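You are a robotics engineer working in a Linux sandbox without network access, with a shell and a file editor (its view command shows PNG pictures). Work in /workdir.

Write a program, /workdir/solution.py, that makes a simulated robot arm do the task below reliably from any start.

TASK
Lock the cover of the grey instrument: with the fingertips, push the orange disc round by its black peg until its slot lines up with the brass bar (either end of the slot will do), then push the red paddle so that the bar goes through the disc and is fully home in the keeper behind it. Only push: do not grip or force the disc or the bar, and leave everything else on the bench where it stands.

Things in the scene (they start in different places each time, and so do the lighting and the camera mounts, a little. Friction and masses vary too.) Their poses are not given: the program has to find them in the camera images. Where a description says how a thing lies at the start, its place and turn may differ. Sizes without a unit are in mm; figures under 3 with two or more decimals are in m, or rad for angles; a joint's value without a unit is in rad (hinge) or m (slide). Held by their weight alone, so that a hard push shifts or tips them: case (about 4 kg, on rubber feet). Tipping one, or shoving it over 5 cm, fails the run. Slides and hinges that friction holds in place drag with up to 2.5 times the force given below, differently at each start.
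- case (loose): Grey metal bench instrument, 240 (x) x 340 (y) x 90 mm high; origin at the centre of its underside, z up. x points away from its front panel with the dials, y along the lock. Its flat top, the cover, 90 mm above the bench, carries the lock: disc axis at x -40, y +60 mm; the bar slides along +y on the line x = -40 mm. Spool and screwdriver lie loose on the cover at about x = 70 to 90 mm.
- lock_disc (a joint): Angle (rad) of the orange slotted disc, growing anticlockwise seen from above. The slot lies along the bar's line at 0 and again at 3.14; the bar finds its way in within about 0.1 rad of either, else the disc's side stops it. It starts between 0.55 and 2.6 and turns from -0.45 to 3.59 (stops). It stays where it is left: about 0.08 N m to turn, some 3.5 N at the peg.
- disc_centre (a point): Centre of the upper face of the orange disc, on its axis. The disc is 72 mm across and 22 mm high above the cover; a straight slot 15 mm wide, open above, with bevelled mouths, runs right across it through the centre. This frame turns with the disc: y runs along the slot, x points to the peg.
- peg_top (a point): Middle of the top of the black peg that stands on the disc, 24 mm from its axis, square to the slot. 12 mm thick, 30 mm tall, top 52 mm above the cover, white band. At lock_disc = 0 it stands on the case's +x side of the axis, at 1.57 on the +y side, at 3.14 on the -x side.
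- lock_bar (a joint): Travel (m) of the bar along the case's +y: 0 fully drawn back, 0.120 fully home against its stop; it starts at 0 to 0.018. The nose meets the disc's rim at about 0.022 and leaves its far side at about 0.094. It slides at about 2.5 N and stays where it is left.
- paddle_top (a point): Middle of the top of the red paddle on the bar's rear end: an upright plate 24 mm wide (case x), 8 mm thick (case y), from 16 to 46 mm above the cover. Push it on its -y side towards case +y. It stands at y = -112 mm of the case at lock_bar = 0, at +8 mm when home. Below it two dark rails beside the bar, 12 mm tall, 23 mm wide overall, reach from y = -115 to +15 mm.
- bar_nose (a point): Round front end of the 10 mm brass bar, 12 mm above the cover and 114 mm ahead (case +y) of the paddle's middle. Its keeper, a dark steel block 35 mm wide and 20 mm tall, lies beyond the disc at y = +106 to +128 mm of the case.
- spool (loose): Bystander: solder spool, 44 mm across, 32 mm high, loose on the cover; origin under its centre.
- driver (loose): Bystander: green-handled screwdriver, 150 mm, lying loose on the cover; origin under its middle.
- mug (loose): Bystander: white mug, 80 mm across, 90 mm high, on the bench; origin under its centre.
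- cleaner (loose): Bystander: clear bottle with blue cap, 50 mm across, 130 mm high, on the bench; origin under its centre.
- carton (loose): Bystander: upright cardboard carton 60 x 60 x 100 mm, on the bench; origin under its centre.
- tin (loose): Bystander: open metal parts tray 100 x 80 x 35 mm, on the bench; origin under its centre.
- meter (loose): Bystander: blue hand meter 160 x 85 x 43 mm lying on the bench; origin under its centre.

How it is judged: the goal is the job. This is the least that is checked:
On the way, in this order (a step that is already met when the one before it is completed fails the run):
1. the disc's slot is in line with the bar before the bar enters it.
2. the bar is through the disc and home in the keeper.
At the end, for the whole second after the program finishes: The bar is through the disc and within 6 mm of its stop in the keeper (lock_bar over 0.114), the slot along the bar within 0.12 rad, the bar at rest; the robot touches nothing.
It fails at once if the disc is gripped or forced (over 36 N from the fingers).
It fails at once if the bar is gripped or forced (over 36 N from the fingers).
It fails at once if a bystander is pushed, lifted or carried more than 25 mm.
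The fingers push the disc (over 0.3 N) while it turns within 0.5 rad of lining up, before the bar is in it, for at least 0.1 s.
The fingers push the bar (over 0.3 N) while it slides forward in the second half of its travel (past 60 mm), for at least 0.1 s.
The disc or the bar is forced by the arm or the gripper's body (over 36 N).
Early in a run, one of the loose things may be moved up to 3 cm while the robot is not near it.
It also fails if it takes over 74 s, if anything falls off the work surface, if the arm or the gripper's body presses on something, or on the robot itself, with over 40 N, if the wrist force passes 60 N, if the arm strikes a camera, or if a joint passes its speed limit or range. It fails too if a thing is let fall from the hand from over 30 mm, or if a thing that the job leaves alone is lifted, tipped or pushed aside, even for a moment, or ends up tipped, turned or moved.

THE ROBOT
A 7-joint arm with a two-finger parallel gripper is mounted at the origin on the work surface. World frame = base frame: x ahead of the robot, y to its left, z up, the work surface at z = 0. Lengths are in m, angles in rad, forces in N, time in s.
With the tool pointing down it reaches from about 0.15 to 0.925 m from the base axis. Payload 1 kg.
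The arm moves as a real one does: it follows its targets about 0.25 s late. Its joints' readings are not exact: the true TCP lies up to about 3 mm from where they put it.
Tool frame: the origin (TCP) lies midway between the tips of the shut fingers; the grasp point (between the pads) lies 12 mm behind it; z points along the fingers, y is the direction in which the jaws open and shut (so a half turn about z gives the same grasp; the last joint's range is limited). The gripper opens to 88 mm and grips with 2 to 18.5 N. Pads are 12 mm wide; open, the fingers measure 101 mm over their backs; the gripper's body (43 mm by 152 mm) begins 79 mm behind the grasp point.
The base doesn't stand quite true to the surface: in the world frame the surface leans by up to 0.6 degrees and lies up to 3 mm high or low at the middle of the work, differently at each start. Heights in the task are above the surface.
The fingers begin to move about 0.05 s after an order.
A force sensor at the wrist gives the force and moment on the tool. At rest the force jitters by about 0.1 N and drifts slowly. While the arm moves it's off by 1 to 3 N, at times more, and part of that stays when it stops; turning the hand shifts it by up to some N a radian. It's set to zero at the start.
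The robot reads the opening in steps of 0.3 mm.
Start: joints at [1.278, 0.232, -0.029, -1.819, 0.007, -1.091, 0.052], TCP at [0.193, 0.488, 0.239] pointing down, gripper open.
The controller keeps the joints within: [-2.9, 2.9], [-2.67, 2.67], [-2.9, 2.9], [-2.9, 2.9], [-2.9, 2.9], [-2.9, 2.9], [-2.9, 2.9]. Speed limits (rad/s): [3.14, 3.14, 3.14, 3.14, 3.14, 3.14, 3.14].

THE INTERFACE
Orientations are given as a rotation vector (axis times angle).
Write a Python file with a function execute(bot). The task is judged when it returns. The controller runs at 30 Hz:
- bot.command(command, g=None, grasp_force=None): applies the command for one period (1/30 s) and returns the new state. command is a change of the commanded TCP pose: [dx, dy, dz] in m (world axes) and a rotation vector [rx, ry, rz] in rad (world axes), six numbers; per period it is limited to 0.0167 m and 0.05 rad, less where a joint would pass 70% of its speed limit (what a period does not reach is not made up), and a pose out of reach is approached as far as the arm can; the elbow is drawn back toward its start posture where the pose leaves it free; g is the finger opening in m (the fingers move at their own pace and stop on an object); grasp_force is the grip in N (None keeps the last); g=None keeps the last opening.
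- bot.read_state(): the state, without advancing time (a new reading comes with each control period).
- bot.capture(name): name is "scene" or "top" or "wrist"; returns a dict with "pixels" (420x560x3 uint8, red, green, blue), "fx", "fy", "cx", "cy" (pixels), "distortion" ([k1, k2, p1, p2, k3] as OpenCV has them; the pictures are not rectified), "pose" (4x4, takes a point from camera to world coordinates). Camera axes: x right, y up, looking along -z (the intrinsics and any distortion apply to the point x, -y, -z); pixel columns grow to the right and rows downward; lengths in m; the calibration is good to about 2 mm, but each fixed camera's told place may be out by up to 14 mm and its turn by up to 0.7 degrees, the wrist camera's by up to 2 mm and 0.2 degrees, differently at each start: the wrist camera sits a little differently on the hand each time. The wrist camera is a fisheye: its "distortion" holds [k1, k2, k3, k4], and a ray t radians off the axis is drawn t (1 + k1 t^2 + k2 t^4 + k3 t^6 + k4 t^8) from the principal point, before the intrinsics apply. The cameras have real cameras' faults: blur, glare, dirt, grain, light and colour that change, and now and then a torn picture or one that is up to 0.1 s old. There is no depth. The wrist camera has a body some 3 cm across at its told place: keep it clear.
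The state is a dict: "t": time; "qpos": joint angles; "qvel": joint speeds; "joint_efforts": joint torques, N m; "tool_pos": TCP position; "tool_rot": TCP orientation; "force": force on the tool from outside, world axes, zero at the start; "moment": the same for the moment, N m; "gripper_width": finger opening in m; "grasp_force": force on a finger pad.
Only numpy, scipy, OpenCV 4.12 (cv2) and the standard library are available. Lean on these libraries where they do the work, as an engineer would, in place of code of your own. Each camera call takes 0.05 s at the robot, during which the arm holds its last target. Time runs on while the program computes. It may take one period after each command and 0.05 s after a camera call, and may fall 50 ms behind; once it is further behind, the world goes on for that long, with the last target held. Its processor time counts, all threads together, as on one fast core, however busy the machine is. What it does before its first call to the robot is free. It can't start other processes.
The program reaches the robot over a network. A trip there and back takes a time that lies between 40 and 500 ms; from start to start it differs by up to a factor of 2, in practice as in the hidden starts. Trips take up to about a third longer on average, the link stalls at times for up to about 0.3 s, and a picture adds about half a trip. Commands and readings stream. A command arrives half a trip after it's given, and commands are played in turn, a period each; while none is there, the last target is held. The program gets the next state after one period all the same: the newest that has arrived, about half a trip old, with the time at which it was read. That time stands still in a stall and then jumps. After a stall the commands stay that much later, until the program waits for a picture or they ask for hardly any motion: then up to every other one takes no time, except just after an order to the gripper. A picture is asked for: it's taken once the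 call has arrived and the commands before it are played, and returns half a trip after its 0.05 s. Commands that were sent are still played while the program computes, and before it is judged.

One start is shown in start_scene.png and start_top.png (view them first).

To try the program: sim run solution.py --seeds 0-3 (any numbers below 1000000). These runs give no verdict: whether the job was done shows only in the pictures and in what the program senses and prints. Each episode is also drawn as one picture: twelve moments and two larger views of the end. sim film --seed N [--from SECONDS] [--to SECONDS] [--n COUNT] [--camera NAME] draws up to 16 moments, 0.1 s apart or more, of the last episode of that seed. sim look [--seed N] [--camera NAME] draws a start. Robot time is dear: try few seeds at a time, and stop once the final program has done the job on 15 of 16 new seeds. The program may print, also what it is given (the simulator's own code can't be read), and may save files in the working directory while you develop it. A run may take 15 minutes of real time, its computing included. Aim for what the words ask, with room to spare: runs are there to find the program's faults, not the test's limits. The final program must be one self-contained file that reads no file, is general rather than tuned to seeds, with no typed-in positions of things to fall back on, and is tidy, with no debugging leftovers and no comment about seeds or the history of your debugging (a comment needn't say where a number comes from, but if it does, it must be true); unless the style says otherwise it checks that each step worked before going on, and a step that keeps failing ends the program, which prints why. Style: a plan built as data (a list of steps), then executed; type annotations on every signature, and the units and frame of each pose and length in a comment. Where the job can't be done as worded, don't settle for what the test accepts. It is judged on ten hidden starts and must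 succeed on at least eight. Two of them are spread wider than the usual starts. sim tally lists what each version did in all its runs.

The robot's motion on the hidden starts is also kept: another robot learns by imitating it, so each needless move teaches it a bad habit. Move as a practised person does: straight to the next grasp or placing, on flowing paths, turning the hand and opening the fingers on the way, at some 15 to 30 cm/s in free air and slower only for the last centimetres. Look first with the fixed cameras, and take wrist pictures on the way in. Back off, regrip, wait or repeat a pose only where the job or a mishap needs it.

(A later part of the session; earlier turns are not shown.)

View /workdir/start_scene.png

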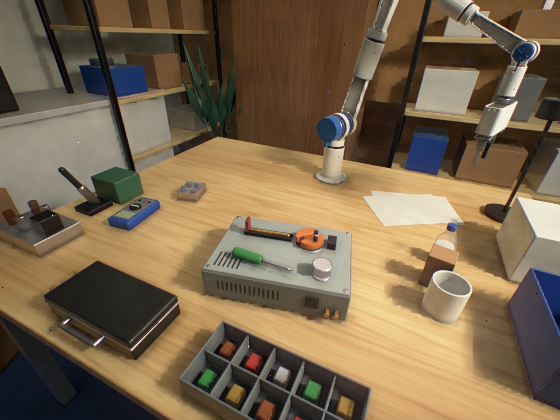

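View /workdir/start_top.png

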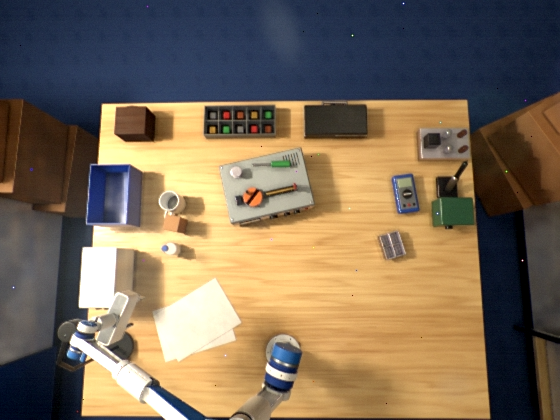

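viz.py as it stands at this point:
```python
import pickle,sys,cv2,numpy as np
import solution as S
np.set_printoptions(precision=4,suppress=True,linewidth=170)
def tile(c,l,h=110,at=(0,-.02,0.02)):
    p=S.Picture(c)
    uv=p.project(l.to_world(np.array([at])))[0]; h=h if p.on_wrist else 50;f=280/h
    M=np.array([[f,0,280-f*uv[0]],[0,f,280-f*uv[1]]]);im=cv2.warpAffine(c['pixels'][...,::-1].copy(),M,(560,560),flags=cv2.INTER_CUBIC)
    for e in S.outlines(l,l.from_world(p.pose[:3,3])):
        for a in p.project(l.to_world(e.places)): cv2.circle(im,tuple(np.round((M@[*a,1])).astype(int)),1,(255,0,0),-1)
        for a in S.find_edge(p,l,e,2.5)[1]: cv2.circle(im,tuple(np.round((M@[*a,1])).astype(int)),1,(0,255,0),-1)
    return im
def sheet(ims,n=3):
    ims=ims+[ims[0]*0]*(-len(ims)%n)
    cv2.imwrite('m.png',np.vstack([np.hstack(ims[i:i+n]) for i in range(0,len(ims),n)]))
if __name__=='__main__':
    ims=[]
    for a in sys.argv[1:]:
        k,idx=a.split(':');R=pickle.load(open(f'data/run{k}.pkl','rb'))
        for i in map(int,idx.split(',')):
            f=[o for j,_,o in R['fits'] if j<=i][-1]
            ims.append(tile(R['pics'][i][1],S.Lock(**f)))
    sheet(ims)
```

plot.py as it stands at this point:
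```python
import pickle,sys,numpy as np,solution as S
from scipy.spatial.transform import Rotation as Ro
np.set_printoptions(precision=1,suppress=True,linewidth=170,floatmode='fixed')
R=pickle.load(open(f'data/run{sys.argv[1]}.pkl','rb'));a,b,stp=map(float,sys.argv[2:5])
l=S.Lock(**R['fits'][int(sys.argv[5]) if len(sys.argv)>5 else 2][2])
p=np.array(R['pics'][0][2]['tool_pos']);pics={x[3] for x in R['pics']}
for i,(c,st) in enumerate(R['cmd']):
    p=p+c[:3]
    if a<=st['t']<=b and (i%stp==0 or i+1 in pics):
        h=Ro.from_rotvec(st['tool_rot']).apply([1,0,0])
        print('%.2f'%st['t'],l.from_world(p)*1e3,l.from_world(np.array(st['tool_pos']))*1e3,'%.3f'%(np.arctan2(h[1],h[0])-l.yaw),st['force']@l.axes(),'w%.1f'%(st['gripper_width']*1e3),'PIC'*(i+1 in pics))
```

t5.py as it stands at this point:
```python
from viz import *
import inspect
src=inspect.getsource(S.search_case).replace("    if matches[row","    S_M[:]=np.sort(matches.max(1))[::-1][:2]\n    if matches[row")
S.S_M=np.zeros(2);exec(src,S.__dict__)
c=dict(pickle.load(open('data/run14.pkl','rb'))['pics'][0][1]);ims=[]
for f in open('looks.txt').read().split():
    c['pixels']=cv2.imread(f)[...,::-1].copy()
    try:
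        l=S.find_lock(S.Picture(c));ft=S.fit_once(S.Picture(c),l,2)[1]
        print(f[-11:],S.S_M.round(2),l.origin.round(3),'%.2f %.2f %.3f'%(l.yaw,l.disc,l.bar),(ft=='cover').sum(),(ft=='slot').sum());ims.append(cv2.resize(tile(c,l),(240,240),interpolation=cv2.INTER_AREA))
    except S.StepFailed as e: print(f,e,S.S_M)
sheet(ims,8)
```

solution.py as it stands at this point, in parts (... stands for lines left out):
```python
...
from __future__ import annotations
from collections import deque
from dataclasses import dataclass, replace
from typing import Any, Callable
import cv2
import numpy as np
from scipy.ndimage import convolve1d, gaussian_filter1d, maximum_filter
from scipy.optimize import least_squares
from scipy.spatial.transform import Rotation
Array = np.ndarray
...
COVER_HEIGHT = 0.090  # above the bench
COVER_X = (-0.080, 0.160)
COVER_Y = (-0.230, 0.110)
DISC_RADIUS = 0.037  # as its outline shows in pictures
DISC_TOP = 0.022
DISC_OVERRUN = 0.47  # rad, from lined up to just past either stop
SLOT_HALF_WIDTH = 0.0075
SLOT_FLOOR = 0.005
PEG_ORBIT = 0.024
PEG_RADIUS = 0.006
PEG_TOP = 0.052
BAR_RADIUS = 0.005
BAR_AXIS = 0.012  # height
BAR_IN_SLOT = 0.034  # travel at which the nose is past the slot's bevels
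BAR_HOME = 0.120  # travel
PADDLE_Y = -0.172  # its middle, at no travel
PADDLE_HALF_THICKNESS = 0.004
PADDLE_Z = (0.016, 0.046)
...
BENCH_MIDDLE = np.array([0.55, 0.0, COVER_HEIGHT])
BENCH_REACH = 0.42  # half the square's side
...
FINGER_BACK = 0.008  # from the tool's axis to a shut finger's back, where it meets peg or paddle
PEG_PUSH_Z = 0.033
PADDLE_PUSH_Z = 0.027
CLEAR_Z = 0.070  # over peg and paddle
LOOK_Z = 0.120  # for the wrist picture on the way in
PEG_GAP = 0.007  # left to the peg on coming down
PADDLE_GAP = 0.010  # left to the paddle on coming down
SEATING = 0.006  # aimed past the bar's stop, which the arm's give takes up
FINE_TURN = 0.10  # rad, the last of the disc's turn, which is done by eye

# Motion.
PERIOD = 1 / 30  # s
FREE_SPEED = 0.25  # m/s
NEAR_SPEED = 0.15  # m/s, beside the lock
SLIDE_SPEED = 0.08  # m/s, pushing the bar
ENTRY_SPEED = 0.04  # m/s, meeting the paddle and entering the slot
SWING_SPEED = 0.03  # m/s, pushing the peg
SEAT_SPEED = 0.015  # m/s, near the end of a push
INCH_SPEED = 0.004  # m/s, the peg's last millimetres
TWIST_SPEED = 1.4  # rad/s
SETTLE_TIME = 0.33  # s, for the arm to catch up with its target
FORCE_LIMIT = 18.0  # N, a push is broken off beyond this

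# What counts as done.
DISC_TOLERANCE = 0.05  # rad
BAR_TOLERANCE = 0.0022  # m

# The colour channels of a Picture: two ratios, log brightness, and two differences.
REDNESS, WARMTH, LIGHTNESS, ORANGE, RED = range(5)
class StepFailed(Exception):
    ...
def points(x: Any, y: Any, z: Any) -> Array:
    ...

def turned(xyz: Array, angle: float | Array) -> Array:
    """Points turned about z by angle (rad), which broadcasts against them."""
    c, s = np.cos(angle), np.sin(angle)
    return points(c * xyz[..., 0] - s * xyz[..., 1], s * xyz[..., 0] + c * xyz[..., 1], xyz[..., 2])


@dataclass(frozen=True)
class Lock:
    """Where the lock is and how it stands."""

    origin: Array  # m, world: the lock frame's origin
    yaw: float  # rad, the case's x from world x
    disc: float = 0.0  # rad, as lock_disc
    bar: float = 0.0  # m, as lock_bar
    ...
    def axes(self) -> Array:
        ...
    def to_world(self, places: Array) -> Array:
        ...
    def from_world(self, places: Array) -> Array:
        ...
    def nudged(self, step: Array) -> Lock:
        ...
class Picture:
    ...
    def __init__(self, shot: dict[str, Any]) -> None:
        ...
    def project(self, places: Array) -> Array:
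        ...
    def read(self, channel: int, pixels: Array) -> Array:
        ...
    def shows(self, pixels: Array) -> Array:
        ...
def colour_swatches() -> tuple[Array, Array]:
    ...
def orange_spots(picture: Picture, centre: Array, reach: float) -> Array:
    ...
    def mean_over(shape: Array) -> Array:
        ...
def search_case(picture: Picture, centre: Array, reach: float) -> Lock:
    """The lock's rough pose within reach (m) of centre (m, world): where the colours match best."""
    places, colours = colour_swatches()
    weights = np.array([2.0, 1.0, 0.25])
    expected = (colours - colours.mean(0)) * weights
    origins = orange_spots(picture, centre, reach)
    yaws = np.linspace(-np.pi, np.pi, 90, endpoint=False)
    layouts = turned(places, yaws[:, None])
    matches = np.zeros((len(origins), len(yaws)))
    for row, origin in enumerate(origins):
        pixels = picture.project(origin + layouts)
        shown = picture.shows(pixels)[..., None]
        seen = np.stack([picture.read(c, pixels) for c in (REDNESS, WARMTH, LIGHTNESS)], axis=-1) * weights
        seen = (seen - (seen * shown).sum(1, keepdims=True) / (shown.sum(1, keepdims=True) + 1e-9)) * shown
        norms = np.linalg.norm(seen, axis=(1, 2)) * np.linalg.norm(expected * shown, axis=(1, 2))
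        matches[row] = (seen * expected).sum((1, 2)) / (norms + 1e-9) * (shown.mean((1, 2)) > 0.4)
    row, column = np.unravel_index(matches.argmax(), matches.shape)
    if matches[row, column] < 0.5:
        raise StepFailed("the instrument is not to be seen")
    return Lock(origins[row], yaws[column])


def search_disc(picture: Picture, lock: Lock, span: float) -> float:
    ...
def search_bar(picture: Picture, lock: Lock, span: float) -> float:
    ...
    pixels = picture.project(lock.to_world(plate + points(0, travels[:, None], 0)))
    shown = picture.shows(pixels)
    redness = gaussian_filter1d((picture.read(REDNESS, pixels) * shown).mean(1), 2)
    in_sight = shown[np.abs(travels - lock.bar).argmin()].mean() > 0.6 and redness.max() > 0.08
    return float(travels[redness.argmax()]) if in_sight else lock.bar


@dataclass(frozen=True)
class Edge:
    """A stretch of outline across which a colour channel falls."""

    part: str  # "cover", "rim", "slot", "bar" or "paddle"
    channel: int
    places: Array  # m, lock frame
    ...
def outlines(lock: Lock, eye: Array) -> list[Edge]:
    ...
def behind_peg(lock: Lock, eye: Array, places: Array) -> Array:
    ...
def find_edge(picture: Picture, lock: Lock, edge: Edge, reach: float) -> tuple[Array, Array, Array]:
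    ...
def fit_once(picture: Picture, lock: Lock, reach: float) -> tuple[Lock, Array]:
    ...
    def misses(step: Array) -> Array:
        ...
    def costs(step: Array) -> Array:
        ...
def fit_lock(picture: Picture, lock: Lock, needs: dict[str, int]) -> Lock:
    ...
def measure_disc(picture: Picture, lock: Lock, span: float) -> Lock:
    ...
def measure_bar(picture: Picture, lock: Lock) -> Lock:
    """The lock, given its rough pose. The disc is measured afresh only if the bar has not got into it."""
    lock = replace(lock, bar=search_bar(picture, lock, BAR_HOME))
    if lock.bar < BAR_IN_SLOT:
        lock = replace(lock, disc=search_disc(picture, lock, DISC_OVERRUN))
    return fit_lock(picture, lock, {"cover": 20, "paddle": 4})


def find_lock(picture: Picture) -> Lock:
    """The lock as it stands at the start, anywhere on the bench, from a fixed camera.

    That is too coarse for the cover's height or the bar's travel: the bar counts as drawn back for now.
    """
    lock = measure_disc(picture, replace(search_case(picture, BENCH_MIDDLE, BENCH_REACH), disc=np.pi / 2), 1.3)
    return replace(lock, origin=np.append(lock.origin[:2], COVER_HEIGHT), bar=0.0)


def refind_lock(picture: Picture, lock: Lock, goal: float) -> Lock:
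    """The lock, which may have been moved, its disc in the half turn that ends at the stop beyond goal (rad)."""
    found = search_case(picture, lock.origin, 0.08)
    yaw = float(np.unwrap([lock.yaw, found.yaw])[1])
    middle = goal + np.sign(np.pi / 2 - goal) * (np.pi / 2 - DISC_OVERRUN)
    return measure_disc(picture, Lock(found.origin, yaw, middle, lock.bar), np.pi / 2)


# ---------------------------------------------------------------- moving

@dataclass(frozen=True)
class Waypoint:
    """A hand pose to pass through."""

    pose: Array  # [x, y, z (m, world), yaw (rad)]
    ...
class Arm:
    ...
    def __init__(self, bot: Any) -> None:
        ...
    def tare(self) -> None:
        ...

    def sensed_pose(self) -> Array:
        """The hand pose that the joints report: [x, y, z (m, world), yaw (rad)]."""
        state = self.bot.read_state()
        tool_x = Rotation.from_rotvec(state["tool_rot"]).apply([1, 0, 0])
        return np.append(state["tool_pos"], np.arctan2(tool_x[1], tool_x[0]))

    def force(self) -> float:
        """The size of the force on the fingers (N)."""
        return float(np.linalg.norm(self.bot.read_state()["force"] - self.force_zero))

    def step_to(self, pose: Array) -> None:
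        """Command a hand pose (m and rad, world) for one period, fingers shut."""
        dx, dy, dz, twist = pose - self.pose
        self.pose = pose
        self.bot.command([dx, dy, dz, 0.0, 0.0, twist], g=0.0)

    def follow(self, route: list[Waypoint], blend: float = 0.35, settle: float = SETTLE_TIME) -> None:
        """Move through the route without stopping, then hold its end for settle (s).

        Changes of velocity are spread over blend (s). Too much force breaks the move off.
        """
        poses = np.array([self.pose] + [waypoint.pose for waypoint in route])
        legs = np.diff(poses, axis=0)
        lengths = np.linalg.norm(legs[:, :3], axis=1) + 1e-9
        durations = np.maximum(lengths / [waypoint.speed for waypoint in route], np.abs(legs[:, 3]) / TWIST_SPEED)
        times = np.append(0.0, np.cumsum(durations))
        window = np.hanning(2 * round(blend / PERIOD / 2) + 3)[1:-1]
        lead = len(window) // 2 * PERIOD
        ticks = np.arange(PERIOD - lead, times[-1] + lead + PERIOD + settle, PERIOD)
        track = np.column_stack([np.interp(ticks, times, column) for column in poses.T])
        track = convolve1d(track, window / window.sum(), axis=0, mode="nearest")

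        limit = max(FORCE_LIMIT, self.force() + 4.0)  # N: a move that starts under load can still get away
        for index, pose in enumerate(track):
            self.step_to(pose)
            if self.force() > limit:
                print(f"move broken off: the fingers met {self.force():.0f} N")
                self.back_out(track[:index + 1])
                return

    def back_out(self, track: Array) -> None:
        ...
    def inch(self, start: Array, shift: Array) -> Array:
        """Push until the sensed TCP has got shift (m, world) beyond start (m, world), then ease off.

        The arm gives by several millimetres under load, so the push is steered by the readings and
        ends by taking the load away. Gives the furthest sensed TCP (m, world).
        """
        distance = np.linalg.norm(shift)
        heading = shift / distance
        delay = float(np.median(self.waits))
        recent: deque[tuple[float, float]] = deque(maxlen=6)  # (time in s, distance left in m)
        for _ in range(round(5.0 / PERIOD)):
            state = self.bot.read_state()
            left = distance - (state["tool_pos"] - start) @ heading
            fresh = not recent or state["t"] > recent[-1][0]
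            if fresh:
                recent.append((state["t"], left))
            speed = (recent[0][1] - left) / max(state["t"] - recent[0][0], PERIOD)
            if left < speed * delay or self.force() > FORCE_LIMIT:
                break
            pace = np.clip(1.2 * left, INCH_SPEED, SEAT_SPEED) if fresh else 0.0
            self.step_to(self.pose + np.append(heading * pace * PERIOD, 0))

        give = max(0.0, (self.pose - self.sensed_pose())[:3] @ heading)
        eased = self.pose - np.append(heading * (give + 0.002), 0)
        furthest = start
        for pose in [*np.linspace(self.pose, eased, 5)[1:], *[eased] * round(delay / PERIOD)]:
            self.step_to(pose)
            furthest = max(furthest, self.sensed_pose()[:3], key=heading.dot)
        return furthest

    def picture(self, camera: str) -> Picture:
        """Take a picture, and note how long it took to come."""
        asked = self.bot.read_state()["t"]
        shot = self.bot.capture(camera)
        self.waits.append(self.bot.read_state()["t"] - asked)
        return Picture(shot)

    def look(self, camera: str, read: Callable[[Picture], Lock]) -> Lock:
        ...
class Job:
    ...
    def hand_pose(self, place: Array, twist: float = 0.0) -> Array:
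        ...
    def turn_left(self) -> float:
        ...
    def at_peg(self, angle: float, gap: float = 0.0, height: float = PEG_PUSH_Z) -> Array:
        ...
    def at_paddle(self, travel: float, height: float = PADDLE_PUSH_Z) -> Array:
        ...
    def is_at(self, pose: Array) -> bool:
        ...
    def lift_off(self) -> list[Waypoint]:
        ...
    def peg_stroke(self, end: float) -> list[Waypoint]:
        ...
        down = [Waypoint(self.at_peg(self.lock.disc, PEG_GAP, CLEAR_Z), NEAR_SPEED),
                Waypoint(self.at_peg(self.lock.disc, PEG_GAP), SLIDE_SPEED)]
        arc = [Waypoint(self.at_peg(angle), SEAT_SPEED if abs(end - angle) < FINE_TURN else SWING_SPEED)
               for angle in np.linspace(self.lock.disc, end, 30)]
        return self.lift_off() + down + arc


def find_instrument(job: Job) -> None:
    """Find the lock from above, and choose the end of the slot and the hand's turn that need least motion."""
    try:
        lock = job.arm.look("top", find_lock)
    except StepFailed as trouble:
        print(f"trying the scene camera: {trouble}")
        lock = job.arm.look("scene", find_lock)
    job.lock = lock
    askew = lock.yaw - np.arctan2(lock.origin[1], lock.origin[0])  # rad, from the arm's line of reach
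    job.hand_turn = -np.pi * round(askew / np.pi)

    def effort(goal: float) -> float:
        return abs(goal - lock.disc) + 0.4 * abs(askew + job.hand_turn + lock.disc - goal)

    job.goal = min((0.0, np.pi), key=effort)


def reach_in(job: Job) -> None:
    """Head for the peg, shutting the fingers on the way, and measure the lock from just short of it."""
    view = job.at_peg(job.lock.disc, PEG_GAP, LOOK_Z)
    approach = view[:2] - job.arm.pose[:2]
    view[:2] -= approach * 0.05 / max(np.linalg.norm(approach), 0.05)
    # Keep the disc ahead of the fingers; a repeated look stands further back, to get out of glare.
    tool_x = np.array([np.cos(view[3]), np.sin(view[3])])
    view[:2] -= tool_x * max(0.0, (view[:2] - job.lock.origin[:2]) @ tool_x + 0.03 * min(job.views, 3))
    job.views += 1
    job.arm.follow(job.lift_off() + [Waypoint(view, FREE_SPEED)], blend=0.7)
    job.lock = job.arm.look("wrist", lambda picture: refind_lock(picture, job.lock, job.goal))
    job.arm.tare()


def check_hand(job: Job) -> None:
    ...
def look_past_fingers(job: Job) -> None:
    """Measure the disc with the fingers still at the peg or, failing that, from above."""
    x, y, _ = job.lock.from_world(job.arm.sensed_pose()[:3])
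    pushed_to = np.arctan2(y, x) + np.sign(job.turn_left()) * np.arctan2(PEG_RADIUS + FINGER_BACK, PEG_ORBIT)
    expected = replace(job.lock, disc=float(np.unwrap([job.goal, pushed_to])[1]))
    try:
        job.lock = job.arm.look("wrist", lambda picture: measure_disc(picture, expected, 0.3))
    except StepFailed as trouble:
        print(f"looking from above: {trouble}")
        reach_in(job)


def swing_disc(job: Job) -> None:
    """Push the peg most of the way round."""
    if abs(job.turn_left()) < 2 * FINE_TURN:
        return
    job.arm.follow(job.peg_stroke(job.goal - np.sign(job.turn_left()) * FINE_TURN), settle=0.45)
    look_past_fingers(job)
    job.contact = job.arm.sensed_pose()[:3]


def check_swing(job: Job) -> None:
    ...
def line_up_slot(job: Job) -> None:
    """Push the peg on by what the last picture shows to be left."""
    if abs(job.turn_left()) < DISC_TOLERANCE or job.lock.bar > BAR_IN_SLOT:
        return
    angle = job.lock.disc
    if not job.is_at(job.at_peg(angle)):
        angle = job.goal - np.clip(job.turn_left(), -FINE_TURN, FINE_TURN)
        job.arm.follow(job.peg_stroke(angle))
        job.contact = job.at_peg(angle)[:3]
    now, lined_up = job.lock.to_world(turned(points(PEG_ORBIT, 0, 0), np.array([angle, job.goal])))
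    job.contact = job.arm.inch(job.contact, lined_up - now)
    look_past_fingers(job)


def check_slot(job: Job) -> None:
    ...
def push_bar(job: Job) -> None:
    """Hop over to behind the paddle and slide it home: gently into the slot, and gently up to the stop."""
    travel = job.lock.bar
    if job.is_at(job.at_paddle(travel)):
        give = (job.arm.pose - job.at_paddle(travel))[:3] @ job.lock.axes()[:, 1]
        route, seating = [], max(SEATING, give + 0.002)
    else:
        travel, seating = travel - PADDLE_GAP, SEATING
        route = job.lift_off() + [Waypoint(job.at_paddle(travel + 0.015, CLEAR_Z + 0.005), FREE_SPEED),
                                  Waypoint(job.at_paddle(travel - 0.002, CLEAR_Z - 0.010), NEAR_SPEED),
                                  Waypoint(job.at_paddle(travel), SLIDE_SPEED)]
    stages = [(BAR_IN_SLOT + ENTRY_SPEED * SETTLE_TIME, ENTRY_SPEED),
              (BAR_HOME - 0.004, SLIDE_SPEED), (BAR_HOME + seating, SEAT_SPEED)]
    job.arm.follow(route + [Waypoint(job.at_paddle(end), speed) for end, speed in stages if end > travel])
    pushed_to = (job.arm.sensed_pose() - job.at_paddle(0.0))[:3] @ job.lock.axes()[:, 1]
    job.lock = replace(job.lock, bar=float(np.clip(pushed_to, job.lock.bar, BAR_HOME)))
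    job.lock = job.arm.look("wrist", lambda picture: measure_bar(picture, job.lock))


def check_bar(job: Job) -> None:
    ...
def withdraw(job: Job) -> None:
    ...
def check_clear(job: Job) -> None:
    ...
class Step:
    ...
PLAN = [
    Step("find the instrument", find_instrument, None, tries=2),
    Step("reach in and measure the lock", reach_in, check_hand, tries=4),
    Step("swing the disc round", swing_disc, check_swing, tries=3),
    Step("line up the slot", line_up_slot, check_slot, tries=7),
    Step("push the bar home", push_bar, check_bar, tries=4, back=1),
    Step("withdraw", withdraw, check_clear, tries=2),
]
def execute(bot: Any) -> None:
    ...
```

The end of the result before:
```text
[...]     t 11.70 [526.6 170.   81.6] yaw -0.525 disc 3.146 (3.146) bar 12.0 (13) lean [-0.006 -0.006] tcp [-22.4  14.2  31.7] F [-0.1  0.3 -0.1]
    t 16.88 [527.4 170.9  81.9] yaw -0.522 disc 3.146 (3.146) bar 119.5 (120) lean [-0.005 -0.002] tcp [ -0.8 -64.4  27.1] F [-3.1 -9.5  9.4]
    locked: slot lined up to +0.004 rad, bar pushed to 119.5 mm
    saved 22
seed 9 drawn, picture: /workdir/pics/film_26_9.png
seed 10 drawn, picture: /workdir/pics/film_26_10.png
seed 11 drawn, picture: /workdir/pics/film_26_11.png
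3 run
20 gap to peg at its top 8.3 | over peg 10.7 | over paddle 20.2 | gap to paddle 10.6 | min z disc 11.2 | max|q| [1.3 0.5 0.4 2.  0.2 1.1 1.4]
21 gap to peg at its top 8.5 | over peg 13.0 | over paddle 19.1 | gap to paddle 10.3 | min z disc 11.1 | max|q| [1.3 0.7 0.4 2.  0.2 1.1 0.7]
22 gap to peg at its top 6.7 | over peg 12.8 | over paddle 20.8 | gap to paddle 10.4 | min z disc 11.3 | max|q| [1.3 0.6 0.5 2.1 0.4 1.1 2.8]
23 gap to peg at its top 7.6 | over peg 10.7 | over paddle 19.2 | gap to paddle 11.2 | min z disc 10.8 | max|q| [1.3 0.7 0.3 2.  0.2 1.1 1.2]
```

```bash
cd /workdir; cat > t7.py <<'E'
from viz import *
from dataclasses import replace
R=pickle.load(open('data/run22.pkl','rb'));ims=[]
for i in (0,1,2,3):
    c=R['pics'][i][1];p=S.Picture(c);ims.append(cv2.copyMakeBorder(c['pixels'][...,::-1],70,70,0,0,0))
for i in (0,1,2,3):
    c=R['pics'][i][1];p=S.Picture(c);l=S.search_case(p,S.BENCH_MIDDLE,S.BENCH_REACH);l=replace(l,disc=S.search_disc(p,replace(l,disc=1.57),1.3));print(l);ims.append(tile(c,l))
sheet(ims,4)
E
python3 t7.py; python3 plot.py 23 17.6 19.4 3 5;  python3 plot.py 23 10 13.6 6 3
```

View /workdir/m.png

```text
Lock(origin=array([0.878, 0.476, 0.09 ]), yaw=np.float64(1.675516081914556), disc=1.430000000000001, bar=0.0, lean=(0.0, 0.0))
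Lock(origin=array([ 0.95 , -0.364,  0.09 ]), yaw=np.float64(0.6981317007977319), disc=0.8900000000000006, bar=0.0, lean=(0.0, 0.0))
Lock(origin=array([0.882, 0.476, 0.09 ]), yaw=np.float64(1.466076571675237), disc=1.6300000000000012, bar=0.0, lean=(0.0, 0.0))
Lock(origin=array([0.542, 0.164, 0.09 ]), yaw=np.float64(-0.5585053606381853), disc=2.1100000000000017, bar=0.0, lean=(0.0, 0.0))
17.70 [ -0.7 -72.6  27.0] [  -0.9 -105.5   27.8] -0.010 [-2.2 -6.3  4.3] w0.5 
17.80 [ -0.6 -69.3  27.0] [ -0.9 -97.6  27.8] -0.010 [-1.4 -5.6  4.7] w0.5 
17.91 [ -0.6 -67.7  27.0] [ -0.9 -89.3  27.8] -0.010 [-1.0 -6.3  4.4] w0.5 
17.99 [ -0.6 -66.2  27.0] [ -1.0 -84.0  27.8] -0.009 [-1.3 -5.5  5.1] w0.5 
18.10 [ -0.6 -64.7  27.0] [ -1.0 -79.1  27.9] -0.009 [-2.1 -5.5  4.8] w0.5 
18.20 [ -0.6 -63.2  27.0] [ -1.0 -76.1  27.9] -0.009 [-1.5 -5.8  4.8] w0.5 
18.30 [ -0.6 -61.8  27.0] [ -1.0 -74.0  27.9] -0.009 [-1.9 -5.4  4.8] w0.5 
18.40 [ -0.6 -60.9  27.0] [ -1.0 -72.2  27.9] -0.009 [-1.9 -5.3  5.0] w0.5 
18.50 [ -0.6 -60.6  27.0] [ -1.0 -70.6  27.9] -0.009 [-1.9 -5.7  4.7] w0.5 
18.60 [ -0.6 -60.6  27.0] [ -1.0 -69.2  27.9] -0.009 [-2.2 -5.4  4.4] w0.5 
18.70 [ -0.6 -60.6  27.0] [ -1.0 -68.2  27.9] -0.009 [-2.0 -5.5  4.7] w0.5 
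18.80 [ -0.6 -60.6  27.0] [ -1.0 -67.6  27.9] -0.009 [-2.1 -5.7  4.6] w0.5 
18.87 [ -0.6 -60.6  27.0] [ -1.0 -67.4  27.9] -0.009 [-2.1 -5.5  4.9] w0.5 PIC
19.09 [ -0.6 -60.7  27.0] [ -1.0 -67.1  27.9] -0.009 [-2.1 -5.7  5.0] w0.5 
19.19 [ -0.7 -61.8  27.3] [ -1.0 -67.0  27.9] -0.009 [-2.2 -5.7  5.0] w0.5 
19.28 [ -0.8 -66.2  28.7] [ -1.0 -67.0  27.9] -0.009 [-2.4 -5.7  5.1] w0.5 
19.39 [ -0.9 -71.5  34.3] [ -1.0 -67.0  27.9] -0.009 [-2.2 -5.5  5.1] w0.5 
10.31 [22.4 15.8 32.5] [23.0 14.4 32.9] 0.111 [-0.1  0.3 -0.2] w0.5 
10.51 [22.5 15.0 32.5] [22.6 15.4 32.9] 0.112 [-0.2  0.3 -0.2] w0.5 
10.72 [22.5 14.2 32.5] [22.4 15.2 32.9] 0.113 [-0.1  0.3 -0.3] w0.5 
10.91 [22.5 13.4 32.5] [22.5 14.6 32.9] 0.113 [0.0 0.4 0.2] w0.5 
11.10 [22.5 12.6 32.5] [22.6 13.9 32.9] 0.113 [-0.2  0.3  0.4] w0.5 
11.30 [22.5 11.8 32.5] [22.6 13.7 32.9] 0.113 [ 0.0  0.9 -0.1] w0.5 
11.51 [22.6 11.0 32.5] [22.5 13.6 32.9] 0.114 [ 0.3  2.1 -0.2] w0.5 
11.70 [22.6 10.2 32.5] [22.5 13.5 33.0] 0.115 [ 0.7  3.4 -0.4] w0.5 
11.91 [22.6  9.4 32.5] [22.5 13.3 33.0] 0.115 [ 1.1  5.1 -0.9] w0.5 
12.11 [22.6  8.6 32.5] [22.5 13.3 33.0] 0.116 [ 1.4  6.1 -1.2] w0.5 
12.31 [22.6  7.8 32.5] [22.5 13.3 33.0] 0.117 [ 1.5  6.4 -1.5] w0.5 
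12.51 [22.7  7.0 32.5] [22.5 13.2 33.0] 0.117 [ 1.8  6.9 -1.4] w0.5 
12.71 [22.7  6.2 32.5] [22.5 13.1 33.0] 0.118 [ 2.3  7.5 -1.6] w0.5 
12.91 [22.6 10.2 32.5] [22.6 12.5 33.1] 0.118 [ 2.9  7.8 -1.8] w0.5 
13.12 [22.5 14.8 32.5] [22.8 12.1 33.0] 0.117 [ 2.3  6.6 -1.8] w0.5 
13.24 [22.5 14.8 32.5] [22.7 12.1 33.1] 0.114 [ 3.0  5.8 -1.9] w0.5 PIC
13.60 [22.4 14.9 32.7] [22.4 12.2 33.2] 0.110 [ 0.6  2.3 -0.4] w0.5
```

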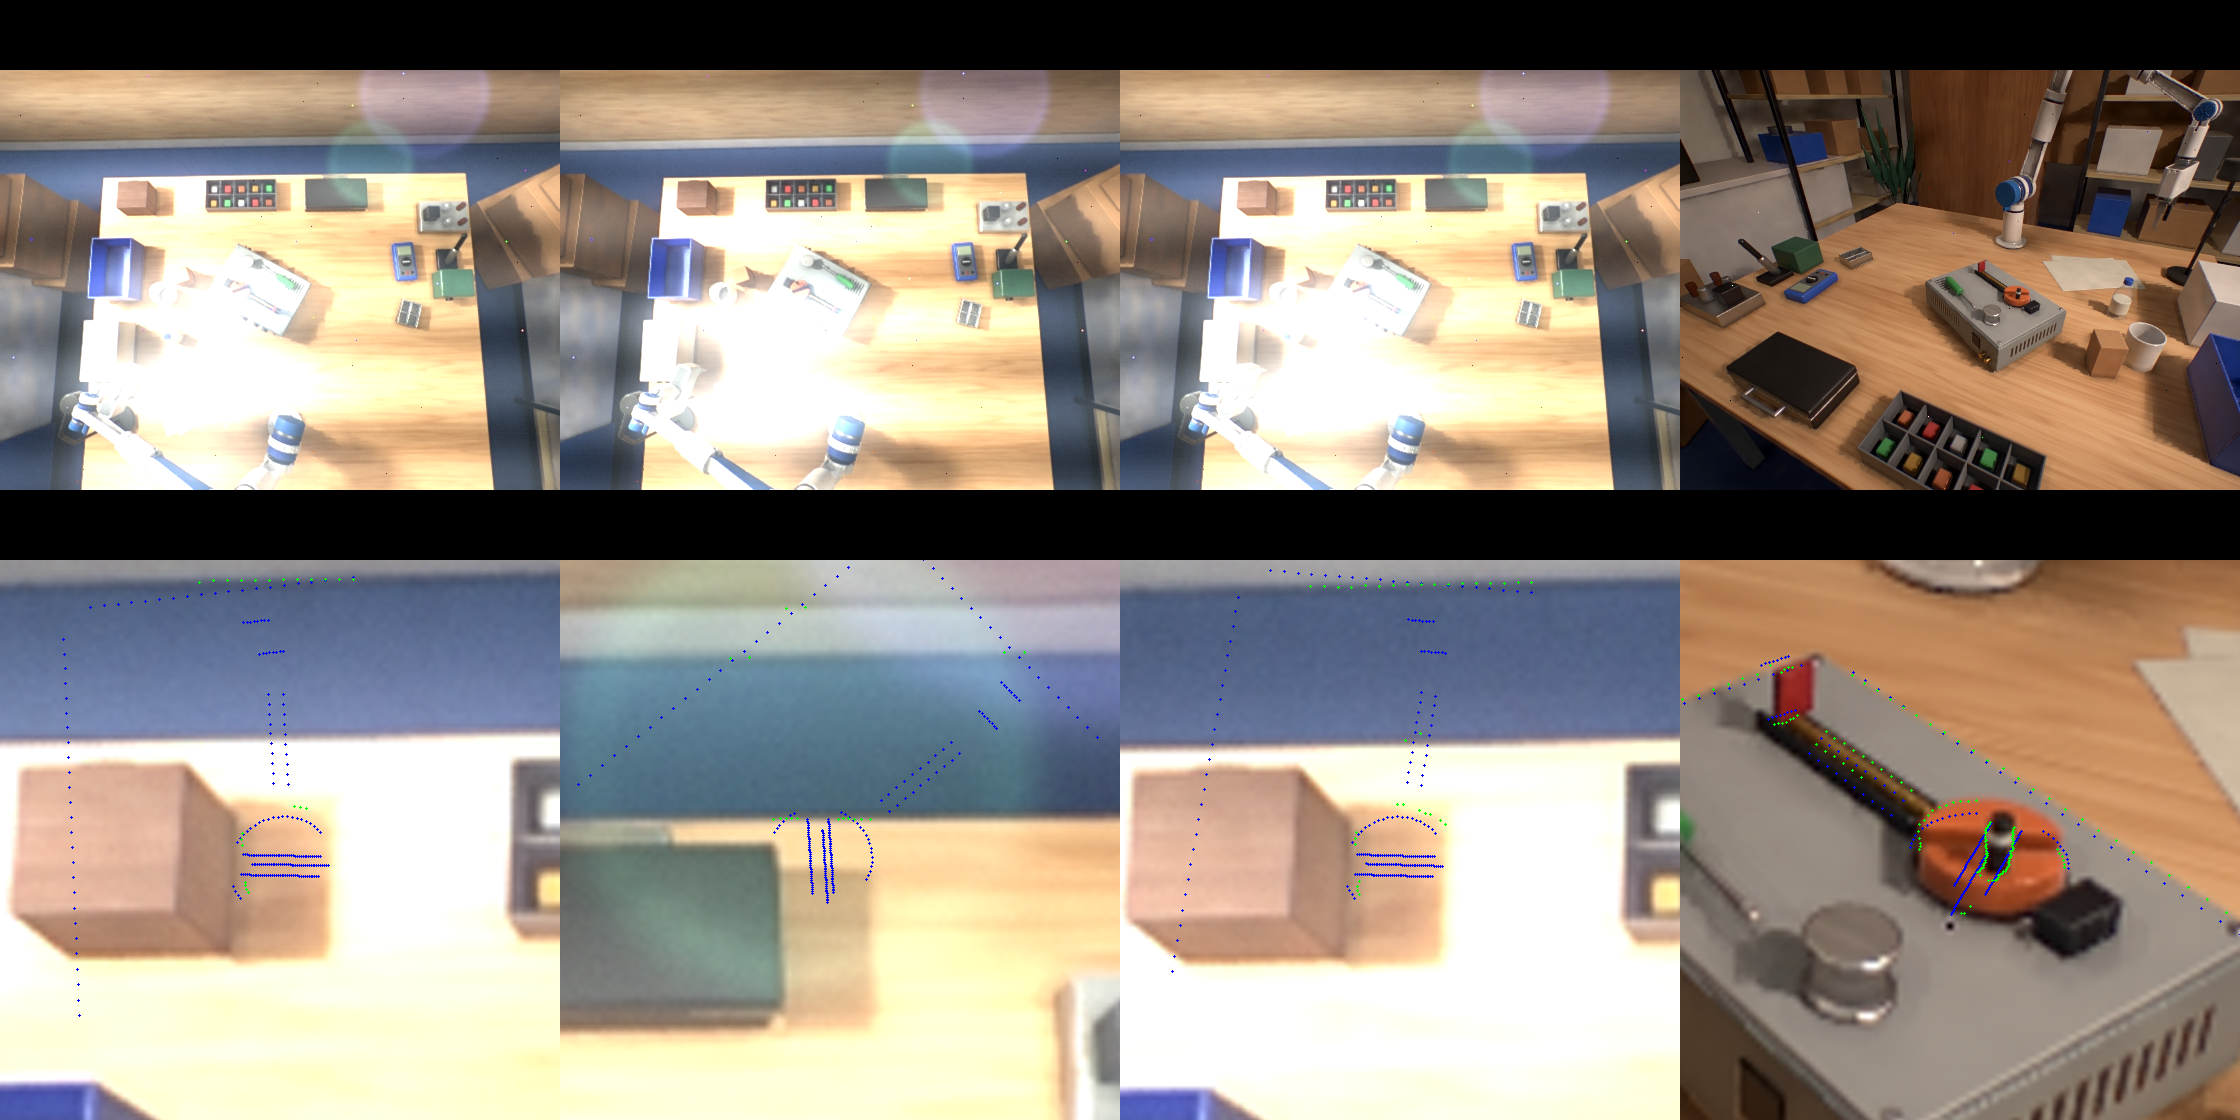

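```bash
cd /workdir; python3 - <<'E'
s=open('solution.py').read()
def rep(a,b):
    global s
    assert s.count(a)==1,(s.count(a),a)
    s=s.replace(a,b)
def between(a,b,new):
    global s
    i=s.index(a);j=s.index(b,i);s=s[:i]+new+s[j:]
rep("matches[row, column] < 0.5","matches[row, column] < 0.55")
between('def find_lock(','# ---------------------------------------------------------------- moving','''def find_lock(picture: Picture, needs: dict[str, int]) -> Lock:
    """The lock as it stands at the start, anywhere on the bench, from a fixed camera; needs is as in fit_lock.

    Such a picture is too coarse for the cover's height or the bar's travel: the bar counts as drawn back for now.
    """
    lock = replace(search_case(picture, BENCH_MIDDLE, BENCH_REACH), disc=np.pi / 2)
    lock = fit_lock(picture, replace(lock, disc=search_disc(picture, lock, 1.2)), needs)
    return replace(lock, origin=np.append(lock.origin[:2], COVER_HEIGHT), bar=0.0)


def refind_lock(picture: Picture, lock: Lock, goal: float) -> Lock:
    """The lock, which may have been moved, its disc in the half turn that ends at the stop beyond goal (rad)."""
    found = search_case(picture, lock.origin, 0.08)
    middle = goal + np.sign(np.pi / 2 - goal) * (np.pi / 2 - DISC_OVERRUN)
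    lock = measure_disc(picture, Lock(found.origin, nearest(found.yaw, lock.yaw), middle, lock.bar), np.pi / 2)
    return replace(lock, disc=nearest(lock.disc, middle, np.pi))


''')
rep('''@dataclass(frozen=True)
class Lock:''','''def nearest(angle: float, guide: float, period: float = 2 * np.pi) -> float:
    """The angle, give or take whole periods, that is nearest to guide (all in rad)."""
    return float(np.unwrap([guide, angle], period=period)[1])


@dataclass(frozen=True)
class Lock:''')
rep("float(np.unwrap([job.goal, pushed_to])[1])","nearest(pushed_to, job.goal)")
between('def find_instrument(','def reach_in(','''def choose_goal(job: Job, reluctance: float = 0.0) -> None:
    """Choose the end of the slot that needs least turning of disc and wrist; a change must save reluctance (rad)."""
    lock = job.lock
    askew = lock.yaw + job.hand_turn - np.arctan2(lock.origin[1], lock.origin[0])  # rad, from the line of reach

    def effort(goal: float) -> float:
        return abs(goal - lock.disc) + 0.4 * abs(askew + lock.disc - goal) + reluctance * (goal != job.goal)

    job.goal = min((0.0, np.pi), key=effort)


def find_instrument(job: Job) -> None:
    """Find the lock with the top camera or, if that is dazzled, with the scene camera, which may not see the slot."""
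    try:
        job.lock = job.arm.look("top", lambda picture: find_lock(picture, {"cover": 30, "slot": 30}))
    except StepFailed as trouble:
        print(f"trying the scene camera: {trouble}")
        job.lock = job.arm.look("scene", lambda picture: find_lock(picture, {"cover": 20, "rim": 6}))
    bearing = np.arctan2(job.lock.origin[1], job.lock.origin[0])
    job.hand_turn = nearest(0.0, bearing - job.lock.yaw, np.pi)
    choose_goal(job)


''')
rep("    job.arm.tare()\n","    job.arm.tare()\n    choose_goal(job, reluctance=0.6)\n")
rep('''    def picture(self''','''    def seat(self, heading: Array) -> None:
        """Push on slowly along heading (unit vector, world) until a stop is felt, for 12 mm at most."""
        for _ in range(round(0.012 / (2 * INCH_SPEED * PERIOD))):
            if -self.force() @ heading > STOP_FORCE:
                return
            self.step_to(self.pose + np.append(heading * 2 * INCH_SPEED * PERIOD, 0))

    def picture(self''')
rep('''    def force(self) -> float:
        """The size of the force on the fingers (N)."""
        return float(np.linalg.norm(self.bot.read_state()["force"] - self.force_zero))
''','''    def force(self) -> Array:
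        """The force on the fingers (N, world)."""
        return self.bot.read_state()["force"] - self.force_zero

    def load(self) -> float:
        """The size of that force (N)."""
        return float(np.linalg.norm(self.force()))
''')
s=s.replace("self.force() + 4.0","self.load() + 4.0").replace("self.force() > ","self.load() > ").replace("{self.force():","{self.load():")
rep("FORCE_LIMIT = 18.0","STOP_FORCE = 8.0  # N, more than the bar's drag can be\nFORCE_LIMIT = 18.0")
rep("SEATING = 0.006 ","SEATING = 0.004 ")
rep('''    def follow(self, route: list[Waypoint], blend: float = 0.35, settle: float = SETTLE_TIME) -> None:''','''    def follow(self, route: list[Waypoint], blend: float = 0.35, settle: float = SETTLE_TIME) -> bool:''')
rep("Too much force breaks the move off.\n","Too much force breaks the move off; the result\n        says whether it got to its end.\n")
rep('''                self.back_out(track[:index + 1])
                return
''','''                self.back_out(track[:index + 1])
                return False
        return True
''')
between('    travel = job.lock.bar\n','    job.lock = replace(job.lock, bar=float','''    travel, forward = job.lock.bar, job.lock.axes()[:, 1]
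    if job.is_at(job.at_paddle(travel)):
        give = (job.arm.pose - job.at_paddle(travel))[:3] @ forward
        route, seating = [], max(SEATING, give + 0.002)
    else:
        travel, seating = travel - PADDLE_GAP, SEATING
        route = job.lift_off() + [Waypoint(job.at_paddle(travel + 0.015, CLEAR_Z + 0.005), FREE_SPEED),
                                  Waypoint(job.at_paddle(travel - 0.002, CLEAR_Z - 0.010), NEAR_SPEED),
                                  Waypoint(job.at_paddle(travel), SLIDE_SPEED)]
    stages = [(BAR_IN_SLOT + ENTRY_SPEED * SETTLE_TIME, ENTRY_SPEED),
              (BAR_HOME - 0.004, SLIDE_SPEED), (BAR_HOME + seating, SEAT_SPEED)]
    route += [Waypoint(job.at_paddle(end), speed) for end, speed in stages if end > travel]
    if job.arm.follow(route, settle=0.2):
        job.arm.seat(forward)
    pushed_to = (job.arm.sensed_pose() - job.at_paddle(0.0))[:3] @ forward
''')
rep('''        job.arm.follow(job.peg_stroke(angle))
''','''        if not job.arm.follow(job.peg_stroke(angle)):
            reach_in(job)
            return
''')
rep('''    job.arm.follow(job.peg_stroke(job.goal - np.sign(job.turn_left()) * FINE_TURN), settle=0.45)
    look_past_fingers(job)
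''','''    if job.arm.follow(job.peg_stroke(job.goal - np.sign(job.turn_left()) * FINE_TURN), settle=0.45):
        look_past_fingers(job)
    else:
        reach_in(job)
''')
rep("INCH_SPEED = 0.004","FEEL_SPEED = 0.008  # m/s, feeling for the bar's stop\nINCH_SPEED = 0.004")
s=s.replace("2 * INCH_SPEED","FEEL_SPEED")
open('solution.py','w').write(s)
E
cp looks.txt looks_top.txt
sed -i 's/S.find_lock(S.Picture(c))/S.find_lock(S.Picture(c),{"cover":30,"slot":30})/' t5.py; python3 t5.py | grep -c '\] \['; 
for s in $(seq 200 223); do sim look --seed $s --camera scene; done | awk '{print $2}' > looks.txt
sed -e 's/{"cover":30,"slot":30}/{"cover":20,"rim":6}/' -e "s/run14.pkl','rb'))\['pics'\]\[0\]/run22.pkl','rb'))['pics'][3]/" -e "s/ft=='slot'/ft=='rim'/" t5.py > t8.py; python3 t8.py
```

View /workdir/m.png

```text
48
/workdir/pics/look_57.png the lock's outlines are not to be seen [0.852  0.5292]
look_58.png [0.77 0.63] [0.574 0.116 0.09 ] 0.19 1.86 0.000 9 7
look_59.png [0.79 0.45] [0.536 0.033 0.09 ] -0.49 1.49 0.000 43 17
/workdir/pics/look_60.png the cover does not show clearly [0.623  0.5128]
look_61.png [0.84 0.45] [0.533 0.207 0.09 ] -0.26 1.98 0.000 1 1
look_62.png [0.8  0.52] [ 0.49  -0.062  0.09 ] 0.55 0.65 0.000 62 24
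look_63.png [0.79 0.49] [ 0.495 -0.008  0.09 ] -0.25 2.43 0.000 9 0
look_64.png [0.78 0.57] [0.625 0.012 0.09 ] 0.12 2.16 0.000 22 20
look_65.png [0.85 0.51] [0.587 0.166 0.09 ] 0.10 1.86 0.000 20 1
look_66.png [0.73 0.51] [0.619 0.139 0.09 ] -0.53 2.38 0.000 0 3
look_67.png [0.83 0.62] [ 0.406 -0.021  0.09 ] 0.20 1.59 0.000 3 0
look_68.png [0.84 0.5 ] [0.43  0.043 0.09 ] 0.16 1.31 0.000 22 10
look_69.png [0.83 0.5 ] [0.553 0.035 0.09 ] 0.40 0.89 0.000 5 0
look_70.png [0.82 0.46] [0.519 0.169 0.09 ] -0.03 1.49 0.000 0 2
look_71.png [0.74 0.49] [ 0.462 -0.023  0.09 ] 0.50 1.56 0.000 2 0
look_72.png [0.77 0.52] [ 0.541 -0.081  0.09 ] 0.41 1.64 0.000 19 3
look_73.png [0.78 0.46] [ 0.505 -0.007  0.09 ] 0.08 1.98 0.000 32 19
look_74.png [0.79 0.51] [0.525 0.21  0.09 ] 0.28 1.23 0.000 9 6
/workdir/pics/look_75.png the lock's outlines are not to be seen [0.8089 0.542 ]
look_76.png [0.78 0.59] [0.453 0.055 0.09 ] 0.54 1.08 0.000 1 6
look_77.png [0.81 0.51] [0.451 0.072 0.09 ] 0.43 1.30 0.000 24 0
look_78.png [0.79 0.49] [0.383 0.069 0.09 ] 0.20 1.42 0.000 50 21
look_79.png [0.82 0.5 ] [0.396 0.159 0.09 ] 0.44 2.45 0.000 43 20
look_80.png [0.78 0.53] [ 0.488 -0.075  0.09 ] -0.13 2.03 0.000 1 0
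```

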